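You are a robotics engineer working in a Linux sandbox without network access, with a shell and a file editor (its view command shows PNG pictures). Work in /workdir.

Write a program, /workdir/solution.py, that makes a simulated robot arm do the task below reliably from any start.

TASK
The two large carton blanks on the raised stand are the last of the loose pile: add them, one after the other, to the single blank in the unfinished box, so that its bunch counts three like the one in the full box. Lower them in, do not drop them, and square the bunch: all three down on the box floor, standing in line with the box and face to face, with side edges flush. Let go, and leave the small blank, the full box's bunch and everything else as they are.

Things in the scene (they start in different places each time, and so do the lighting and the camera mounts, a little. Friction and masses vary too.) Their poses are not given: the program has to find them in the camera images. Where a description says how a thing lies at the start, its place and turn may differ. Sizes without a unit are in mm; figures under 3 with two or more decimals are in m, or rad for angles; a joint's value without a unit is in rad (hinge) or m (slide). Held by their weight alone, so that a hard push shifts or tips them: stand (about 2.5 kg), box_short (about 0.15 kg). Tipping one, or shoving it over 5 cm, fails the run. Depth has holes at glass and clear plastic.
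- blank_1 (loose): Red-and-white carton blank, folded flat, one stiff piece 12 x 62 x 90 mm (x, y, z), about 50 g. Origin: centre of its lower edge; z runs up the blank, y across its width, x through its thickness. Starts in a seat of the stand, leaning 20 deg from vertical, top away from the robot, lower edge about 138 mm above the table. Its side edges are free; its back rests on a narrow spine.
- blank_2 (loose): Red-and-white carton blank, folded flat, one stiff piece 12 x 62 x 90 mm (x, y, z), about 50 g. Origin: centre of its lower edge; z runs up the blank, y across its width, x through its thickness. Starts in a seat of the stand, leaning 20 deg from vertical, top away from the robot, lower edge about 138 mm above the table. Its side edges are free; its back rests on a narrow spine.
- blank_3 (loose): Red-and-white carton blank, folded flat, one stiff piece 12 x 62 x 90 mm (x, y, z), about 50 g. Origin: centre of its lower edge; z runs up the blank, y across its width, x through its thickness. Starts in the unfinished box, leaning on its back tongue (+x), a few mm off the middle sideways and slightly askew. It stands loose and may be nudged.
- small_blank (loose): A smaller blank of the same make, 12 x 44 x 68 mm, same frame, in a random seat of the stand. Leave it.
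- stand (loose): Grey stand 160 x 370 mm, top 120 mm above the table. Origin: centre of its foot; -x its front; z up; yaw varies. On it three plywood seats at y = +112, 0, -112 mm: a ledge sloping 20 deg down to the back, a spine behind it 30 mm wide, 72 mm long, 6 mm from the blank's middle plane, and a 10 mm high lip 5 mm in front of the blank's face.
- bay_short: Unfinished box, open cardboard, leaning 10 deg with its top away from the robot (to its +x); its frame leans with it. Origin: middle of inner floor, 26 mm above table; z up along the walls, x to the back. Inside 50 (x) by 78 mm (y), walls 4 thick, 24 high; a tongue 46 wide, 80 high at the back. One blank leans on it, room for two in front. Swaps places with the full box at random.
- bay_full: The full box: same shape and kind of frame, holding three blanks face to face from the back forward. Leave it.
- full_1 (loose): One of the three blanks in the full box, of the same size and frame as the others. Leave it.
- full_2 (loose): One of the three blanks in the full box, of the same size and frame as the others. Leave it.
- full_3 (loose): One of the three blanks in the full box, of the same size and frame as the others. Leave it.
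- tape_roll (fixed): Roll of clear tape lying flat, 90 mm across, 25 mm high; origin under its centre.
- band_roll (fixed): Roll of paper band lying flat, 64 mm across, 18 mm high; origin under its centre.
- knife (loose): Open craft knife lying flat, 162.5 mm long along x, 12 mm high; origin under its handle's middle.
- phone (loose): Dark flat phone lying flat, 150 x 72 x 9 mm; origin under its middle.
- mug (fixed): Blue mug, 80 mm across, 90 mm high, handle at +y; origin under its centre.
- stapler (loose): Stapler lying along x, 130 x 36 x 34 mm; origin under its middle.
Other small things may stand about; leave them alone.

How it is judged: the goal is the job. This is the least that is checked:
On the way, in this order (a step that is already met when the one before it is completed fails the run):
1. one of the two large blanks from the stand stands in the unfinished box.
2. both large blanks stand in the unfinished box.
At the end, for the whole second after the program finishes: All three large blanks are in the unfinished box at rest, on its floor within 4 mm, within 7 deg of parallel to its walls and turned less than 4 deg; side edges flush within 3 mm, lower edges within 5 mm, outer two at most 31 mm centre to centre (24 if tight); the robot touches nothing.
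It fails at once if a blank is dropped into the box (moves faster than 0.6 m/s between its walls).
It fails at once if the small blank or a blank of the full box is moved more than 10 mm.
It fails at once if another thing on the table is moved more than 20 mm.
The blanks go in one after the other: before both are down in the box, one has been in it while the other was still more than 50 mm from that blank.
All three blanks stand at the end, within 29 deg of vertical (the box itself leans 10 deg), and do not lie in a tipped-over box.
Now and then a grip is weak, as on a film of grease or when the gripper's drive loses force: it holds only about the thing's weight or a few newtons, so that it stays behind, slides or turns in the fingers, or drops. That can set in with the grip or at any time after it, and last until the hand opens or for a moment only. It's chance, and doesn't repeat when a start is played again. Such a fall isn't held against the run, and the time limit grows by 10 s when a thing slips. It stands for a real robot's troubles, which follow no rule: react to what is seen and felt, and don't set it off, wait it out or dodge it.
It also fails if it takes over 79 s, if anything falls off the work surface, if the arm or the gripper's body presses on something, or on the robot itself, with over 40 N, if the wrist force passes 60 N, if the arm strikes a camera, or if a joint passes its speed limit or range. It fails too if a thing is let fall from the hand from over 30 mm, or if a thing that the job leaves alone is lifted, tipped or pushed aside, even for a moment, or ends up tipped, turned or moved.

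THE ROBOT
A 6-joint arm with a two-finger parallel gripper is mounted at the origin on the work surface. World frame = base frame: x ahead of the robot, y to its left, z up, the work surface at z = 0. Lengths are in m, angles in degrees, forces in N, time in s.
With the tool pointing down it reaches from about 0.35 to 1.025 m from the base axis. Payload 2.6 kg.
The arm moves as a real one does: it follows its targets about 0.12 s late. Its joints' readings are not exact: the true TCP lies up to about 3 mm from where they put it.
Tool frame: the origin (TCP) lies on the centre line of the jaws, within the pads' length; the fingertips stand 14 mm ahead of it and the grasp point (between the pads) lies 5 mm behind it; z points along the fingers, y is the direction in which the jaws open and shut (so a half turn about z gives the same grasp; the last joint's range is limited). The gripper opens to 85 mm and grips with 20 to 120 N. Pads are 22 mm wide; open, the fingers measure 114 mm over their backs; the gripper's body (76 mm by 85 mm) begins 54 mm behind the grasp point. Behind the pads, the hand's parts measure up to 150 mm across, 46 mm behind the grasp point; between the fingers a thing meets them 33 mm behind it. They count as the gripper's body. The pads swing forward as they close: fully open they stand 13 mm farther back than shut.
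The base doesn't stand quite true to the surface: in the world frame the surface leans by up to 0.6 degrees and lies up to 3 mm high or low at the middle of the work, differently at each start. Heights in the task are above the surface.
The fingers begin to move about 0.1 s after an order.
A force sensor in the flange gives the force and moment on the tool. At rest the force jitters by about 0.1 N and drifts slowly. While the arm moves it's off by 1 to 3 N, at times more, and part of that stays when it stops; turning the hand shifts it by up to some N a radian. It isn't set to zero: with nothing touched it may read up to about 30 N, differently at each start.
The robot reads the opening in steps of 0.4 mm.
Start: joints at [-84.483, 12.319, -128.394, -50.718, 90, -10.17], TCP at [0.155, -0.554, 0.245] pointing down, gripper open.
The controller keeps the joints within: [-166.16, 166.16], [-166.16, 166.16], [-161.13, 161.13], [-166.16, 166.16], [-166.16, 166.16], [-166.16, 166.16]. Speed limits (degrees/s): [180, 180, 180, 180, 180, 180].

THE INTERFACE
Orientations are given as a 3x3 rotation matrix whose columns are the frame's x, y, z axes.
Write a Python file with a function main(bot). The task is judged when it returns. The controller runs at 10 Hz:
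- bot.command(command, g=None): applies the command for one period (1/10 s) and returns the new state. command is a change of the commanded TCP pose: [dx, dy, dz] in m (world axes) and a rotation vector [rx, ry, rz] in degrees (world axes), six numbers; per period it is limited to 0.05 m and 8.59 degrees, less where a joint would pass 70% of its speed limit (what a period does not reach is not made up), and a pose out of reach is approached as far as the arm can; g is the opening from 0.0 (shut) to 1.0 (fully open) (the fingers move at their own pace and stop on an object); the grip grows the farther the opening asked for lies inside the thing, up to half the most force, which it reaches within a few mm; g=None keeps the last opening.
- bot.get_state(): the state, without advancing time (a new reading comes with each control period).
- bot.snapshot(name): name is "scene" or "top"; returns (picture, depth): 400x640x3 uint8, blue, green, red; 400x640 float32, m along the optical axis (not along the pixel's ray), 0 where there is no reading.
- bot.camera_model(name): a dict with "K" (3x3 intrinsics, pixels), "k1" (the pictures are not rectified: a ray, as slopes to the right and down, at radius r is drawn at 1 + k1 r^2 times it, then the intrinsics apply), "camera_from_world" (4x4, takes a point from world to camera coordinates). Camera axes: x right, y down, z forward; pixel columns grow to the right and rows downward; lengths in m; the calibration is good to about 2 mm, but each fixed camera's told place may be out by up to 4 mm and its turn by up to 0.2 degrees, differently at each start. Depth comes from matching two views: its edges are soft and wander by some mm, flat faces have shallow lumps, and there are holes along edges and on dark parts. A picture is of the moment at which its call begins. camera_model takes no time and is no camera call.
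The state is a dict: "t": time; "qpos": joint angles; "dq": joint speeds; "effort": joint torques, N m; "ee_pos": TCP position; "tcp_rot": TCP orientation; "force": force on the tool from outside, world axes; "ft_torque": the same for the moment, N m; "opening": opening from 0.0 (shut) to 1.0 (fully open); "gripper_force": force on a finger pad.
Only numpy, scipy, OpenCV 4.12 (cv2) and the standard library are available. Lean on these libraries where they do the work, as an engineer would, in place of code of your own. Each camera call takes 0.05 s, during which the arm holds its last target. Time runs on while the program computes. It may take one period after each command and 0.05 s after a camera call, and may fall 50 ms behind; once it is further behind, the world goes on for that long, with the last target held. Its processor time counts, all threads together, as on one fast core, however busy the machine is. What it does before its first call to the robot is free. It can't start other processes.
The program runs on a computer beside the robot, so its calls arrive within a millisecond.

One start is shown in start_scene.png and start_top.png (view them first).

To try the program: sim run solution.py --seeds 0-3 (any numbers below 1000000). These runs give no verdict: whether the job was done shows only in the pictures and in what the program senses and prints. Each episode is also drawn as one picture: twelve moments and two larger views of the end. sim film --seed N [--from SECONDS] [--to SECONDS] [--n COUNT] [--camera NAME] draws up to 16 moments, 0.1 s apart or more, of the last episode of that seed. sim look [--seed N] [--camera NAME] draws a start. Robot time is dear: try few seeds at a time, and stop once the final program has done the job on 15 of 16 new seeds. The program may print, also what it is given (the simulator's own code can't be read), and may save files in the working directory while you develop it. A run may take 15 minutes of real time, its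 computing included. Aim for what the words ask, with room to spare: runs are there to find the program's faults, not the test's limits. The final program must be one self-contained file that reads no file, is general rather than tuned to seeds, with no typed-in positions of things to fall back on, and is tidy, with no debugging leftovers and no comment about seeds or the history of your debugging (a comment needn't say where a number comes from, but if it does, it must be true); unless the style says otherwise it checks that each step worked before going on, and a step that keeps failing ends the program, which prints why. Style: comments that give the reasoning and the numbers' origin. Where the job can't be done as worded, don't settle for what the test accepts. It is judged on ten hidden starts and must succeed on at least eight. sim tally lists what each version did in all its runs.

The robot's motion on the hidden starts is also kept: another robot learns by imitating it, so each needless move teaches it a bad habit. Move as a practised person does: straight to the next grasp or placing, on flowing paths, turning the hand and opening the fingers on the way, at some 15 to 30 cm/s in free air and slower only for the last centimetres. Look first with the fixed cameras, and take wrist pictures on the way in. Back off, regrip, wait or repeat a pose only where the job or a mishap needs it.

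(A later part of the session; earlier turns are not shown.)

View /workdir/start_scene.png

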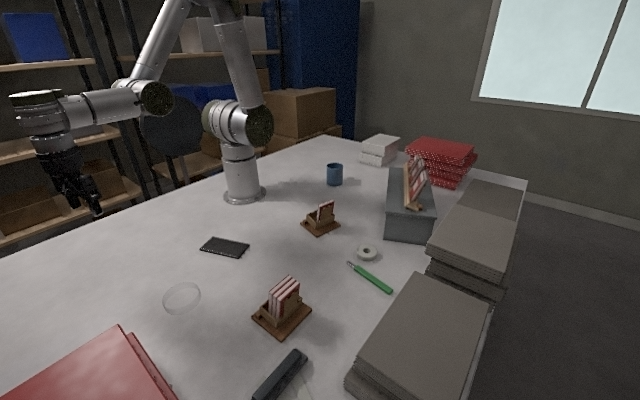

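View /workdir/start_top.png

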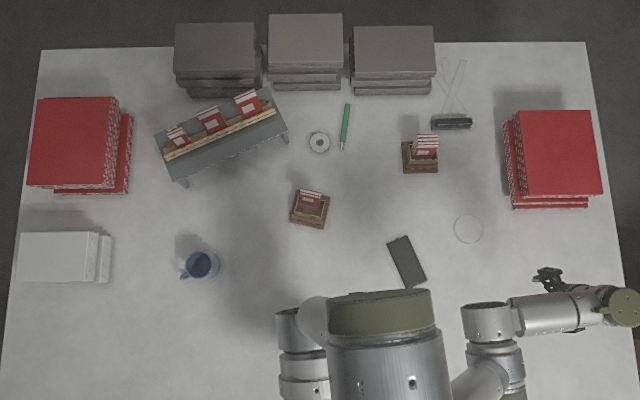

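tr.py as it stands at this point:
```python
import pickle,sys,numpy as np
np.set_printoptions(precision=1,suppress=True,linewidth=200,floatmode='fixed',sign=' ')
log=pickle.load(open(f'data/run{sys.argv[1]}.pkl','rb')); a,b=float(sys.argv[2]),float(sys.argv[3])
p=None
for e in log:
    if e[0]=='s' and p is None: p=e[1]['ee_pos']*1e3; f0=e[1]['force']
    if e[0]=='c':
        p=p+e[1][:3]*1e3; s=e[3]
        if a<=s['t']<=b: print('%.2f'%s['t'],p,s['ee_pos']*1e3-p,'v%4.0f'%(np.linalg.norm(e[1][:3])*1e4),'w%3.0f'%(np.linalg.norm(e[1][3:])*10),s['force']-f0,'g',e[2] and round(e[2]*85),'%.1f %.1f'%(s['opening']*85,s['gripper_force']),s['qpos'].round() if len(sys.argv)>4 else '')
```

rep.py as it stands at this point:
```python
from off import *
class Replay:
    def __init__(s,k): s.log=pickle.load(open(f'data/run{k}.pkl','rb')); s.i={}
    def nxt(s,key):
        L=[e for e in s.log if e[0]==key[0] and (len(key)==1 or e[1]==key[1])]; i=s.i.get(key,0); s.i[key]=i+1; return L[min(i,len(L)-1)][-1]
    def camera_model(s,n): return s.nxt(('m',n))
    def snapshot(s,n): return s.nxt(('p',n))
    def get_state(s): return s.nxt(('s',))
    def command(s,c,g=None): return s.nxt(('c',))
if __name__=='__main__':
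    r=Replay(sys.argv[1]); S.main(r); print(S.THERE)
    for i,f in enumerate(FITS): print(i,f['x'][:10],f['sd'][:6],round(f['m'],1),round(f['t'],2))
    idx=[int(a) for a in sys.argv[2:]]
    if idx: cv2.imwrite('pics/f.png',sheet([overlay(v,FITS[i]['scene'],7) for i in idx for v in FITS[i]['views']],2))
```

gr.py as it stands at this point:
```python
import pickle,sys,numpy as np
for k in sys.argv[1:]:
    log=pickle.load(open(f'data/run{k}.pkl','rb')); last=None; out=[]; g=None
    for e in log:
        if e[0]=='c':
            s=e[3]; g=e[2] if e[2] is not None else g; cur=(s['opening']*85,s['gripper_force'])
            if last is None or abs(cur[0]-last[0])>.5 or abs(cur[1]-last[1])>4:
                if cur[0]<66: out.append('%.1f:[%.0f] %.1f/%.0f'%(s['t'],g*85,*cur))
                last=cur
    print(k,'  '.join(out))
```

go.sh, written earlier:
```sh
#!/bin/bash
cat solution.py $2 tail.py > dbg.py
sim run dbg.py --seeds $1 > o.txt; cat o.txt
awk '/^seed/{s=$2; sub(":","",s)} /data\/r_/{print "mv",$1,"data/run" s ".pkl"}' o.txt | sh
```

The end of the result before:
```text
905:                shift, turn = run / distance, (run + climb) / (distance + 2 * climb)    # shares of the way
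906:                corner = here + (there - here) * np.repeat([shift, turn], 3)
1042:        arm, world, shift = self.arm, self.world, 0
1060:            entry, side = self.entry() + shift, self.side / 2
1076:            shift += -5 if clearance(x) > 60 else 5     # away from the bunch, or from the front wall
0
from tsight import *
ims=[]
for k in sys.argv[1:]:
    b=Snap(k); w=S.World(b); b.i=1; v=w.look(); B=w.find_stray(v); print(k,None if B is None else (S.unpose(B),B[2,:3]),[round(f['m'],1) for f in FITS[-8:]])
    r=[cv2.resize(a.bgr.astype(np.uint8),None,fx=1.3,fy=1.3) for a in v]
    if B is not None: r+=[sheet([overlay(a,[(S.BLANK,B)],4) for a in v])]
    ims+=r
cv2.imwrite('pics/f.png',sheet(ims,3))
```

```bash
cd /workdir && export OMP_NUM_THREADS=1 OPENBLAS_NUM_THREADS=1 && ./go.sh 124,105 fmt.py; ./go.sh 20,36 d1.py; python tr.py 124 8 12
```

```text
seed 124: ran (29.23 s, 1.33 s of it while the program computed)
  peaks (forces smoothed over 0.04 s; joint_speed as a share of its limit): {'wrist_N': 11.55, 'joint_speed': 0.23}
  printed:
    27.5 s: done; outer centres 23.8 mm apart, side edges within 0.3 mm, lower edges within 0.6 mm, turned 0.3 deg, leaning 1.0 deg
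    data/r_1799221694198998479.pkl
seed 105: ran (28.41 s, 1.31 s of it while the program computed)
  peaks (forces smoothed over 0.04 s; joint_speed as a share of its limit): {'wrist_N': 10.98, 'joint_speed': 0.19}
  printed:
    26.7 s: done; outer centres 23.7 mm apart, side edges within 0.3 mm, lower edges within 0.5 mm, turned 0.9 deg, leaning 0.5 deg
    data/r_1799221694267252038.pkl
seed 105 drawn, picture: /workdir/pics/film_115_105.png
seed 124 drawn, picture: /workdir/pics/film_115_124.png
2 run
seed 20: ran (58.02 s, 2.72 s of it while the program computed)
  peaks (forces smoothed over 0.04 s; joint_speed as a share of its limit): {'wrist_N': 11.37, 'joint_speed': 0.38}
  printed:
    INJECT 7.1667 [615.6 -60.3 306.7]
    7.6 s: the blank slipped out of the fingers
    31.8 s: the grip went weak; the blank was set back
    56.3 s: done; outer centres 23.7 mm apart, side edges within 0.2 mm, lower edges within 0.3 mm, turned 0.3 deg, leaning 0.1 deg
    data/r_1799221771899078944.pkl
seed 36: ran (48.85 s, 1.55 s of it while the program computed)
  peaks (forces smoothed over 0.04 s; joint_speed as a share of its limit): {'wrist_N': 53.56, 'joint_speed': 0.5}
  printed:
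    INJECT 6.775 [593.9  -8.6 252.3]
    7.2 s: the blank slipped out of the fingers
    15.0 s: the grip went weak; the blank was set back
    27.6 s: not yet square; outer centres 24.4 mm apart, side edges within 7.0 mm, lower edges within 0.2 mm, turned 0.3 deg, leaning 1.0 deg
    33.6 s: not yet square; outer centres 25.6 mm apart, side edges within 10.5 mm, lower edges within 0.5 mm, turned 2.1 deg, leaning 3.5 deg
    39.4 s: not yet square; outer centres 25.4 mm apart, side edges within 7.4 mm, lower edges within 0.2 mm, turned 2.3 deg, leaning 4.4 deg
    Stopped: the hand met something while withdrawing
    data/r_1799221767895460391.pkl
seed 20 drawn, picture: /workdir/pics/film_117_20.png
seed 36 drawn, picture: /workdir/pics/film_117_36.png
2 run
8.08 [ 535.7 -353.4  217.2] [-2.7 14.1 12.8] v 166 w 13 [-2.1  1.9  0.2] g None 60.4 65.1 
8.18 [ 535.6 -362.2  212.6] [-2.7  7.5  8.9] v  99 w  8 [-1.7  1.3 -0.9] g None 60.4 65.1 
8.28 [ 535.6 -365.2  211.0] [-1.6  0.8  5.8] v  34 w  3 [-1.3  1.4 -0.5] g None 60.4 65.1 
8.38 [ 535.6 -365.2  211.0] [-0.7 -2.9  3.9] v   0 w  0 [-1.5  1.3 -0.5] g None 60.4 65.1 
8.48 [ 535.9 -365.6  210.9] [-0.1 -3.1  4.2] v   5 w  0 [-1.6  1.8 -0.9] g None 60.4 65.2 
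8.68 [ 535.0 -366.2  207.4] [ 1.8 -3.2  7.8] v  36 w  2 [-1.8  2.0 -0.8] g None 60.4 65.2 
8.78 [ 532.5 -367.4  197.5] [ 6.1 -5.1 17.5] v 102 w  6 [-0.9  1.4  0.4] g None 60.4 65.2 
8.88 [ 531.0 -367.8  188.7] [ 5.1 -5.4 17.2] v  90 w  3 [-1.7  0.2 -0.9] g None 60.4 65.2 
8.98 [ 530.1 -367.5  183.0] [ 3.1 -5.4 12.3] v  58 w  0 [-1.4  0.8  0.2] g None 60.4 65.2 
9.08 [ 529.1 -367.2  177.0] [ 2.9 -5.4 11.7] v  61 w  0 [-1.4  1.7 -0.2] g None 60.4 65.2 
9.18 [ 527.5 -366.9  166.0] [ 3.6 -5.4 16.6] v 111 w  0 [-1.3  1.3  0.8] g None 60.4 65.2 
9.28 [ 525.4 -366.4  151.3] [ 4.1 -5.4 20.8] v 148 w  0 [-1.4  1.1  0.5] g None 60.4 65.2 
9.38 [ 523.4 -366.0  136.6] [ 3.7 -5.1 20.8] v 148 w  0 [-1.2  0.9  0.4] g None 60.4 65.2 
9.48 [ 521.7 -365.6  124.6] [ 3.2 -4.8 17.9] v 121 w  0 [-1.0  2.3 -0.7] g None 60.4 65.2 
9.58 [ 520.5 -365.4  118.2] [ 2.2 -4.3 11.5] v  65 w  0 [-1.9  2.0 -0.9] g None 60.4 65.2 
9.68 [ 519.5 -365.2  112.4] [ 1.9 -4.2  9.9] v  59 w  0 [-2.1  1.6  0.0] g None 60.4 65.2 
9.78 [ 518.4 -364.9  106.5] [ 2.5 -4.6 10.8] v  59 w  0 [-1.5  1.3 -0.6] g None 60.4 65.2 
9.88 [ 517.4 -364.7  100.8] [ 2.3 -4.4 10.6] v  58 w  0 [-1.2  1.8 -0.9] g None 60.4 65.2 
9.98 [ 516.9 -364.6   98.1] [ 1.4 -4.0  7.4] v  28 w  0 [-1.5  1.2 -0.5] g None 60.4 65.2 
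10.08 [ 516.7 -364.6   96.7] [ 0.9 -3.7  5.2] v  14 w  0 [-1.7  1.4  0.1] g None 60.4 65.2 
10.18 [ 516.2 -364.8   95.4] [ 1.4 -3.7  5.4] v  15 w  0 [-1.1  1.4  0.6] g None 60.4 65.2 
10.28 [ 515.7 -364.8   93.8] [ 1.5 -3.9  5.8] v  16 w  0 [-1.7  1.9  0.5] g None 60.4 65.2 
10.38 [ 515.4 -364.7   92.3] [ 1.3 -4.0  5.8] v  16 w  0 [-1.7  1.6 -0.0] g None 60.4 65.2 
10.48 [ 515.2 -364.6   90.9] [ 1.8 -4.4  6.6] v  14 w  0 [-1.6  3.6  8.1] g None 60.4 66.1 
10.58 [ 517.1 -364.6   94.0] [ 0.4 -4.7  3.3] v  36 w  0 [-1.9  3.9 10.9] g None 60.4 66.5 
10.68 [ 516.9 -364.5   97.2] [ 0.5 -4.8  0.2] v  31 w  0 [-2.1  3.5 12.2] g None 60.4 66.4 
10.78 [ 516.9 -364.5   97.2] [-0.4 -4.5  0.3] v   1 w  0 [-1.1  0.9  4.9] g None 60.4 65.8 
10.88 [ 517.2 -364.6   98.1] [-1.2 -4.0 -0.6] v  10 w  0 [ 0.2  0.7  5.0] g None 60.4 65.7 
10.98 [ 517.6 -364.8   98.8] [-2.6 -2.9 -1.2] v   8 w  0 [-1.4  1.6  1.4] g None 60.4 65.3 
11.08 [ 519.6 -365.5   97.8] [-4.2 -2.5  0.8] v  23 w  0 [-1.8  2.3 -0.8] g None 60.4 65.2 
11.18 [ 521.1 -365.9   96.3] [-3.2 -4.4  4.3] v  22 w  0 [-1.7  1.2 -0.8] g None 60.4 65.2 
11.28 [ 520.7 -365.2   94.9] [-0.2 -6.4  7.6] v  16 w  0 [-1.5  1.2 -0.1] g None 60.4 65.2 
11.38 [ 519.9 -364.4   93.1] [ 0.9 -6.0  8.3] v  21 w  0 [-1.8  1.5 -0.2] g None 60.4 65.2 
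11.48 [ 519.5 -364.5   92.4] [ 1.4 -5.4  6.8] v   8 w  0 [-2.1  1.6 -0.3] g None 60.4 65.2 
11.58 [ 519.3 -364.8   93.0] [ 2.1 -5.4  5.5] v   7 w  0 [-1.5  1.5  0.1] g None 60.4 65.2 
11.68 [ 519.0 -364.8   93.5] [ 1.7 -4.6  4.2] v   6 w  0 [-1.4  1.8 -0.3] g None 60.4 65.2 
11.78 [ 519.1 -365.1   94.1] [ 1.0 -3.9  3.2] v   7 w  0 [-1.2  1.0  1.0] g 78 60.4 65.2 
11.88 [ 519.4 -365.4   94.6] [ 0.7 -3.5  2.7] v   6 w  0 [-1.4  1.6  0.3] g 78 73.2 0.0 
11.98 [ 519.6 -365.6   94.8] [ 0.5 -3.4  2.5] v   3 w  0 [-1.4  1.4  0.3] g 78 77.8 0.0
```

View /workdir/pics/film_117_36.png

```bash
cd /workdir && export OMP_NUM_THREADS=1 OPENBLAS_NUM_THREADS=1 && python rep.py 36 | cut -c1-170; python gr.py 36; python tr.py 36 22.5 26
```

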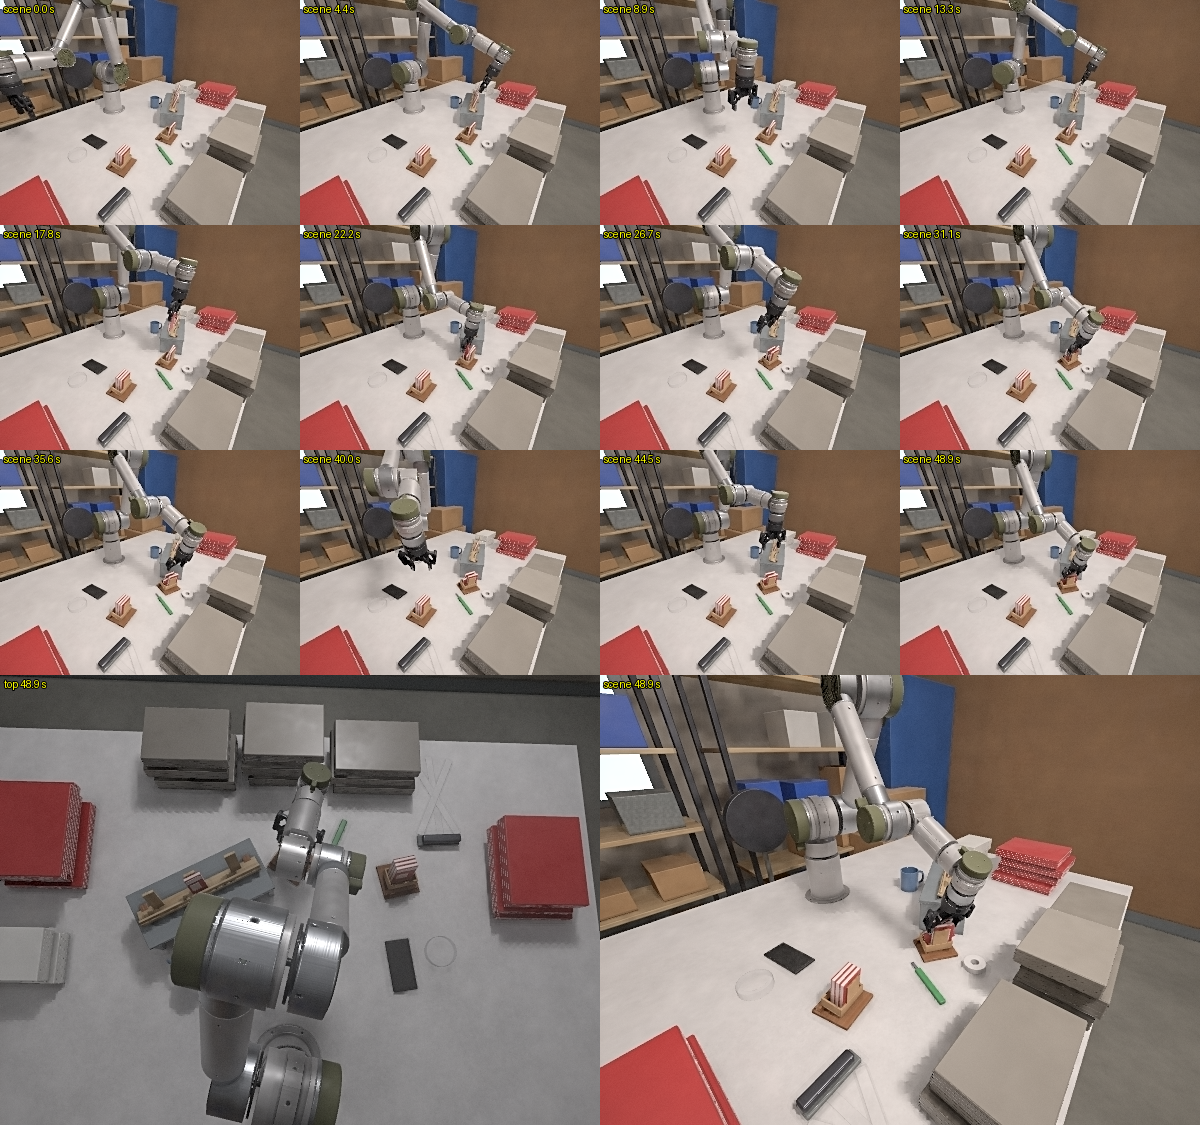

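```text
7.2 s: the blank slipped out of the fingers
15.0 s: the grip went weak; the blank was set back
27.6 s: not yet square; outer centres 24.4 mm apart, side edges within 7.0 mm, lower edges within 0.2 mm, turned 0.3 deg, leaning 1.0 deg
33.6 s: not yet square; outer centres 25.6 mm apart, side edges within 10.5 mm, lower edges within 0.5 mm, turned 2.1 deg, leaning 3.5 deg
39.4 s: not yet square; outer centres 25.4 mm apart, side edges within 7.4 mm, lower edges within 0.2 mm, turned 2.3 deg, leaning 4.4 deg
Stopped: the hand met something while withdrawing
[0.86, 0.85, 0.88, 0.02, 0.74, 0.91, 0.91, 0.93, 0.91]
0 [572.4 -13.7   0.7   9.   19.   -1.2  44.9  -0.7   0.    0. ] [0.6 0.8 1.5 0.3 0.3 0.7] 9.3 0.33
1 [452.  239.8   2.1  27.9  -0.   -2.8   3.4] [0.4 0.8 0.8 0.1 0.7 0.8] 8.0 0.49
2 [ 0.7 -4.3  1.9  2.4 10.5  0.5] [0.8 1.  1.  1.5 1.2 1.3] 14.7 0.08
3 [572.3 -14.2   0.7   8.6] [0.3 0.4 0.  0.4] 10.4 0.14
4 [572.6 -14.4   0.7   8.7  19.7  -0.7  44.7  -0.   -0.3  -0.1] [0.2 0.2 0.  0.3 0.5 1. ] 12.5 0.16
5 [572.6 -14.7   0.7   8.8] [0.3 0.5 0.  0.5] 10.3 0.12
6 [ 0.9  1.5 -2.9  0.2  0.5  0. ] [0.9 1.2 1.3 0.5 0.9 0.7] 12.6 0.08
7 [586.9  -5.    0.7  -6.8] [0.3 0.5 0.  0.5] 12.6 0.14
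8 [587.8  -1.9   0.7  -8.3  19.7  -1.1  44.8   0.   -0.1   0.4] [0.3 0.2 0.  0.3 0.6 0.8] 11.7 0.2
9 [581.7  -9.    0.7 -18.3] [0.3 0.3 0.  0.4] 12.2 0.15
10 [580.8  -9.2   0.7 -19.5  20.1   6.1  44.7  -0.   -0.2   0.2] [0.3 0.2 0.  0.3 0.7 0.7] 13.7 0.21
11 [577.6  -7.7   0.7 -25. ] [0.3 0.3 0.  0.4] 11.9 0.16
12 [576.8  -7.3   0.7 -25.4  19.3   7.1  44.7   0.2   0.5   0.2] [0.3 0.2 0.  0.3 0.8 0.6] 13.4 0.22
36 5.2:[54] 60.8/65  7.2:[54] 54.4/0  13.9:[54] 60.8/65  14.2:[54] 61.5/14  15.6:[54] 60.8/65  17.3:[54] 61.1/29  24.9:[62] 65.4/8  25.0:[59] 62.5/22  25.1:[59] 60.8/56  31.1:[62] 65.7/41  31.2:[59] 64.0/57  40.0:[0] 65.4/0  40.0:[0] 50.8/0  40.1:[0] 35.5/0  40.2:[0] 19.9/0  40.4:[0] 5.0/0  40.5:[0] 0.0/0  44.0:[82] 13.1/0  44.0:[82] 28.1/0  44.1:[82] 43.0/0  44.2:[82] 57.9/0  47.0:[78] 65.7/57
22.50 [561.4 -14.1  91.8] [ 0.9 -4.0  5.4] v  15 w  0 [ 1.0  1.9 -0.3] g 54 61.5 26.5 
22.60 [561.2 -14.1  90.5] [ 1.5 -3.9  6.1] v  14 w  0 [ 0.9  2.8  2.7] g 54 61.5 26.7 
22.70 [562.8 -13.6  93.1] [-0.6 -4.4  2.0] v  31 w  0 [ 0.9  2.3  1.6] g 54 61.5 26.5 
22.80 [563.0 -13.6  96.7] [-1.2 -4.4 -1.8] v  37 w  0 [ 1.4  2.0  2.3] g 54 61.5 26.6 
22.90 [563.2 -13.6  97.0] [-3.6 -4.0 -1.9] v   4 w  0 [-0.2  1.7 -1.8] g 54 61.5 26.7 
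23.00 [565.4 -13.6  96.9] [-4.0 -4.5  0.8] v  22 w  0 [ 0.9  1.4 -0.9] g 54 61.5 26.5 
23.10 [567.2 -13.0  94.6] [-2.8 -5.4  4.5] v  30 w  1 [ 0.5  2.0 -2.0] g 54 61.5 26.5 
23.20 [567.5 -12.5  92.3] [ 0.5 -6.7  8.7] v  24 w  0 [ 0.9  1.8  0.2] g 54 61.5 26.5 
23.30 [566.4 -11.9  90.4] [ 1.4 -6.3  7.9] v  23 w  0 [ 1.2  1.7 -1.5] g 54 61.5 26.4 
23.40 [566.5 -11.9  89.9] [ 0.9 -5.3  5.7] v   5 w  0 [ 1.4  1.6 -0.8] g 54 61.5 26.4 
23.50 [566.7 -12.3  90.6] [ 1.1 -4.5  4.2] v   9 w  0 [ 0.9  1.7 -1.0] g 78 61.5 26.4 
23.60 [566.7 -12.6  91.3] [ 1.5 -4.2  3.8] v   7 w  0 [ 1.1  1.6  0.1] g 78 73.9 0.0 
23.70 [566.5 -12.8  91.5] [ 1.3 -3.9  3.3] v   3 w  0 [ 1.0  1.9 -0.6] g 78 77.8 0.0 
23.80 [567.6 -12.7  91.4] [ 0.4 -4.0  3.6] v  11 w  7 [ 1.2  2.2  0.8] g 78 78.2 0.0 
23.90 [570.4 -12.3  90.5] [-5.5 -3.6  1.2] v  30 w 20 [-0.5  2.3 -0.6] g 78 78.2 0.0 
24.00 [575.3 -12.1  90.7] [-7.5 -3.7  0.6] v  49 w 24 [ 0.3  2.8 -0.2] g 78 78.2 0.0 
24.10 [579.3 -11.6  90.1] [-6.5 -4.0  1.9] v  41 w 24 [-0.6  1.5 -1.5] g 78 78.2 0.2 
24.20 [582.3 -11.0  88.5] [-3.8 -4.4  5.4] v  34 w 24 [-0.6  1.9 -0.3] g 78 78.2 0.2 
24.30 [584.6 -10.3  86.0] [-2.8 -4.5  6.8] v  35 w 24 [-0.8  1.7  1.0] g 78 78.2 0.5 
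24.40 [586.9  -9.8  84.3] [-2.8 -4.3  6.0] v  29 w 20 [-0.2  1.3  1.0] g 78 78.2 0.6 
24.50 [588.1  -9.7  84.2] [-1.7 -3.9  4.2] v  12 w  7 [-0.1  1.0  0.9] g 78 78.2 0.7 
24.60 [588.5  -9.8  84.7] [-0.4 -3.8  3.5] v   6 w  0 [-0.5  1.7  1.8] g 78 78.2 0.9 
24.70 [588.5  -9.7  84.8] [-0.4 -3.8  3.4] v   2 w  0 [-0.6  1.8  1.5] g 70 78.2 0.9 
24.80 [588.5  -9.7  84.9] [ 1.6 -4.6  5.3] v   1 w  0 [ 0.2  2.1  6.7] g 65 70.0 3.1 
24.90 [587.8  -9.4  84.1] [ 4.0 -5.4  7.2] v  11 w  0 [-1.3  2.7 21.8] g 62 65.4 8.1 
25.00 [586.7  -9.0  83.3] [ 5.5 -6.9  8.5] v  14 w  0 [-0.2 -0.9 25.6] g 59 62.5 22.5 
25.10 [586.0  -8.4  82.7] [ 6.5 -7.4  9.7] v  11 w  0 [-4.2 -0.2 32.7] g 59 60.8 55.9 
25.20 [585.6  -8.1  82.2] [ 7.0 -7.6 10.2] v   7 w  0 [-4.4 -1.2 31.2] g 59 60.8 55.7 
25.30 [585.4  -8.0  81.9] [ 7.2 -7.7 10.5] v   3 w  0 [-4.0 -1.8 32.3] g 78 60.8 55.7 
25.40 [585.3  -8.0  81.8] [ 1.6 -5.4  5.0] v   2 w  0 [-0.5  2.6 -2.9] g 78 73.6 0.0 
25.50 [587.4  -8.9  83.9] [-0.6 -4.2  2.8] v  32 w  0 [ 1.1  1.8 -0.2] g 78 77.8 0.0 
25.60 [589.8  -9.3  88.1] [-3.8 -3.3 -1.9] v  49 w  0 [-0.1  2.1 -1.5] g 78 78.2 0.0 
25.70 [594.5  -9.1  98.2] [ -7.6  -3.6 -10.5] v 111 w  0 [-0.3  2.1 -2.1] g 78 78.2 0.0 
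25.80 [600.4  -7.9 113.3] [ -8.9  -5.1 -16.5] v 163 w  0 [ 0.5  1.5 -2.0] g 78 78.2 0.0 
25.90 [608.3  -6.6 133.0] [ -9.7  -5.7 -20.6] v 212 w  0 [-1.5  2.0  0.0] g 78 78.2 0.0 
26.00 [613.1  -7.1 156.1] [ -7.5  -3.9 -24.9] v 236 w  6 [ 0.7  2.5 -1.3] g 78 78.2 0.0
```

```bash
cd /workdir && export OMP_NUM_THREADS=1 OPENBLAS_NUM_THREADS=1 && python rep.py 36 4 8 10 >/dev/null; python tr.py 36 18.5 22.5; sim film --seed 36 --from 21.5 --to 26 --n 4; sim film --seed 36 --from 22.5 --to 26.25 --n 16; python -c "
import cv2,numpy as np,glob,os
f=max(glob.glob('pics/part_*_36.png'),key=os.path.getmtime); im=cv2.imread(f)
t=[cv2.resize(im[r*225+95:r*225+150,c*300+145:c*300+195],None,fx=7,fy=7,interpolation=cv2.INTER_CUBIC) for r in range(4) for c in range(4)]
cv2.imwrite('pics/g.png',np.vstack([np.hstack(t[i:i+4]) for i in(0,4,8,12)]))"
```

View /workdir/pics/f.png

View /workdir/pics/g.png

```text
18.70 [580.1  -9.6 209.4] [ 1.9 -3.5  8.3] v  40 w  0 [ 0.4  1.6 -0.2] g 54 61.5 26.5 
18.80 [579.7 -10.1 207.1] [ 1.4 -3.6  7.2] v  23 w  0 [ 0.6  1.6 -1.1] g 54 61.5 26.5 
18.90 [579.4 -10.4 204.5] [ 0.5 -3.6  6.3] v  27 w  0 [ 0.8  1.5 -0.8] g 54 61.5 26.5 
19.00 [579.2 -10.8 201.5] [ 0.7 -3.7  7.0] v  30 w  0 [ 0.7  1.7 -0.5] g 54 61.5 26.5 
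19.10 [578.6 -11.0 197.8] [ 1.2 -3.8  7.7] v  38 w  0 [ 0.6  1.4 -0.6] g 54 61.5 26.5 
19.20 [577.9 -11.2 194.0] [ 1.3 -3.8  7.9] v  39 w  0 [ 0.2  2.2 -0.8] g 54 61.5 26.5 
19.30 [577.2 -11.5 190.5] [ 1.1 -3.7  7.5] v  36 w  0 [ 0.6  1.4 -1.1] g 54 61.5 26.5 
19.40 [576.8 -11.7 187.6] [ 0.9 -3.8  6.8] v  29 w  0 [ 0.6  1.4 -0.9] g 54 61.5 26.5 
19.50 [576.3 -11.8 184.7] [ 0.9 -3.9  6.8] v  29 w  0 [ 0.6  1.9 -1.2] g 54 61.5 26.5 
19.60 [575.8 -11.9 181.8] [ 1.1 -3.9  7.0] v  30 w  0 [ 0.6  1.8 -0.8] g 54 61.5 26.5 
19.70 [575.1 -11.9 178.7] [ 1.2 -3.9  7.2] v  31 w  0 [ 0.2  1.7 -0.7] g 54 61.5 26.5 
19.80 [574.6 -12.0 175.2] [ 1.2 -3.9  7.5] v  35 w  0 [-0.1  1.9 -1.0] g 54 61.5 26.5 
19.90 [574.1 -12.1 171.9] [ 1.1 -3.8  7.5] v  34 w  0 [ 1.1  2.3 -0.3] g 54 61.5 26.5 
20.00 [573.6 -12.2 168.5] [ 1.0 -3.8  7.4] v  34 w  0 [ 0.5  1.9 -1.0] g 54 61.5 26.5 
20.10 [573.1 -12.3 164.9] [ 1.0 -3.8  7.6] v  37 w  0 [ 0.7  2.0 -0.9] g 54 61.5 26.5 
20.20 [572.6 -12.4 161.2] [ 1.1 -3.8  7.8] v  37 w  0 [ 0.5  2.0 -0.0] g 54 61.5 26.5 
20.30 [572.0 -12.4 157.5] [ 1.1 -3.8  7.7] v  37 w  0 [ 0.8  2.4 -0.4] g 54 61.5 26.5 
20.40 [571.5 -12.5 153.9] [ 1.1 -3.8  7.7] v  37 w  0 [ 0.2  2.2 -0.6] g 54 61.5 26.5 
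20.50 [571.0 -12.6 150.2] [ 1.1 -3.8  7.7] v  37 w  0 [ 0.6  1.8 -0.1] g 54 61.5 26.5 
20.60 [570.5 -12.7 146.5] [ 1.1 -3.8  7.7] v  37 w  0 [ 1.1  2.3 -1.1] g 54 61.5 26.5 
20.70 [570.0 -12.8 142.8] [ 1.1 -3.8  7.8] v  37 w  0 [ 0.9  1.8 -1.1] g 54 61.5 26.5 
20.80 [569.4 -12.9 139.1] [ 1.1 -3.8  7.8] v  37 w  0 [ 0.7  2.4 -0.5] g 54 61.5 26.5 
20.90 [568.8 -13.0 134.8] [ 1.2 -3.7  8.3] v  43 w  0 [ 0.9  1.7 -0.0] g 54 61.5 26.5 
21.00 [568.2 -13.1 130.6] [ 1.3 -3.7  8.4] v  43 w  0 [ 0.7  2.4 -1.0] g 54 61.5 26.5 
21.10 [567.6 -13.2 126.3] [ 1.2 -3.7  8.3] v  43 w  0 [ 0.8  2.4 -0.7] g 54 61.5 26.5 
21.20 [567.0 -13.3 122.9] [ 1.1 -3.7  7.5] v  34 w  0 [ 0.2  2.2 -1.5] g 54 61.5 26.5 
21.30 [566.5 -13.4 119.5] [ 1.0 -3.7  7.3] v  34 w  0 [ 0.5  2.0 -1.2] g 54 61.5 26.5 
21.40 [565.9 -13.5 116.6] [ 1.1 -3.7  7.0] v  30 w  0 [ 0.7  1.7 -0.7] g 54 61.5 26.5 
21.50 [565.4 -13.6 113.6] [ 1.2 -3.7  7.0] v  31 w  0 [ 0.9  2.0 -0.4] g 54 61.5 26.5 
21.60 [564.8 -13.6 110.6] [ 1.2 -3.7  7.1] v  30 w  0 [ 0.8  2.0 -0.2] g 54 61.5 26.5 
21.70 [564.2 -13.7 107.6] [ 1.2 -3.7  7.0] v  30 w  0 [ 0.3  1.7 -0.2] g 54 61.5 26.5 
21.80 [563.7 -13.8 104.7] [ 1.1 -3.7  6.9] v  29 w  0 [ 0.8  1.7 -0.2] g 54 61.5 26.5 
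21.90 [563.2 -13.9 101.8] [ 1.1 -3.9  6.9] v  29 w  0 [ 0.8  1.9 -0.3] g 54 61.5 26.5 
22.00 [562.7 -13.9  98.8] [ 1.1 -3.9  7.0] v  31 w  0 [ 0.9  2.0 -0.7] g 54 61.5 26.5 
22.10 [562.5 -13.9  97.5] [ 0.7 -4.0  5.5] v  14 w  0 [ 0.9  2.6 -0.9] g 54 61.5 26.5 
22.20 [562.2 -14.0  96.1] [ 0.5 -3.9  5.1] v  14 w  0 [ 0.7  2.2 -0.8] g 54 61.5 26.5 
22.30 [562.0 -14.0  94.7] [ 0.8 -3.9  5.3] v  13 w  0 [ 0.2  1.5 -0.5] g 54 61.5 26.5 
22.40 [561.7 -14.0  93.3] [ 0.9 -3.9  5.5] v  15 w  0 [ 1.1  2.3 -0.8] g 54 61.5 26.5 
22.50 [561.4 -14.1  91.8] [ 0.9 -4.0  5.4] v  15 w  0 [ 1.0  1.9 -0.3] g 54 61.5 26.5 
picture: /workdir/pics/part_10_36.png
picture: /workdir/pics/part_11_36.png
```

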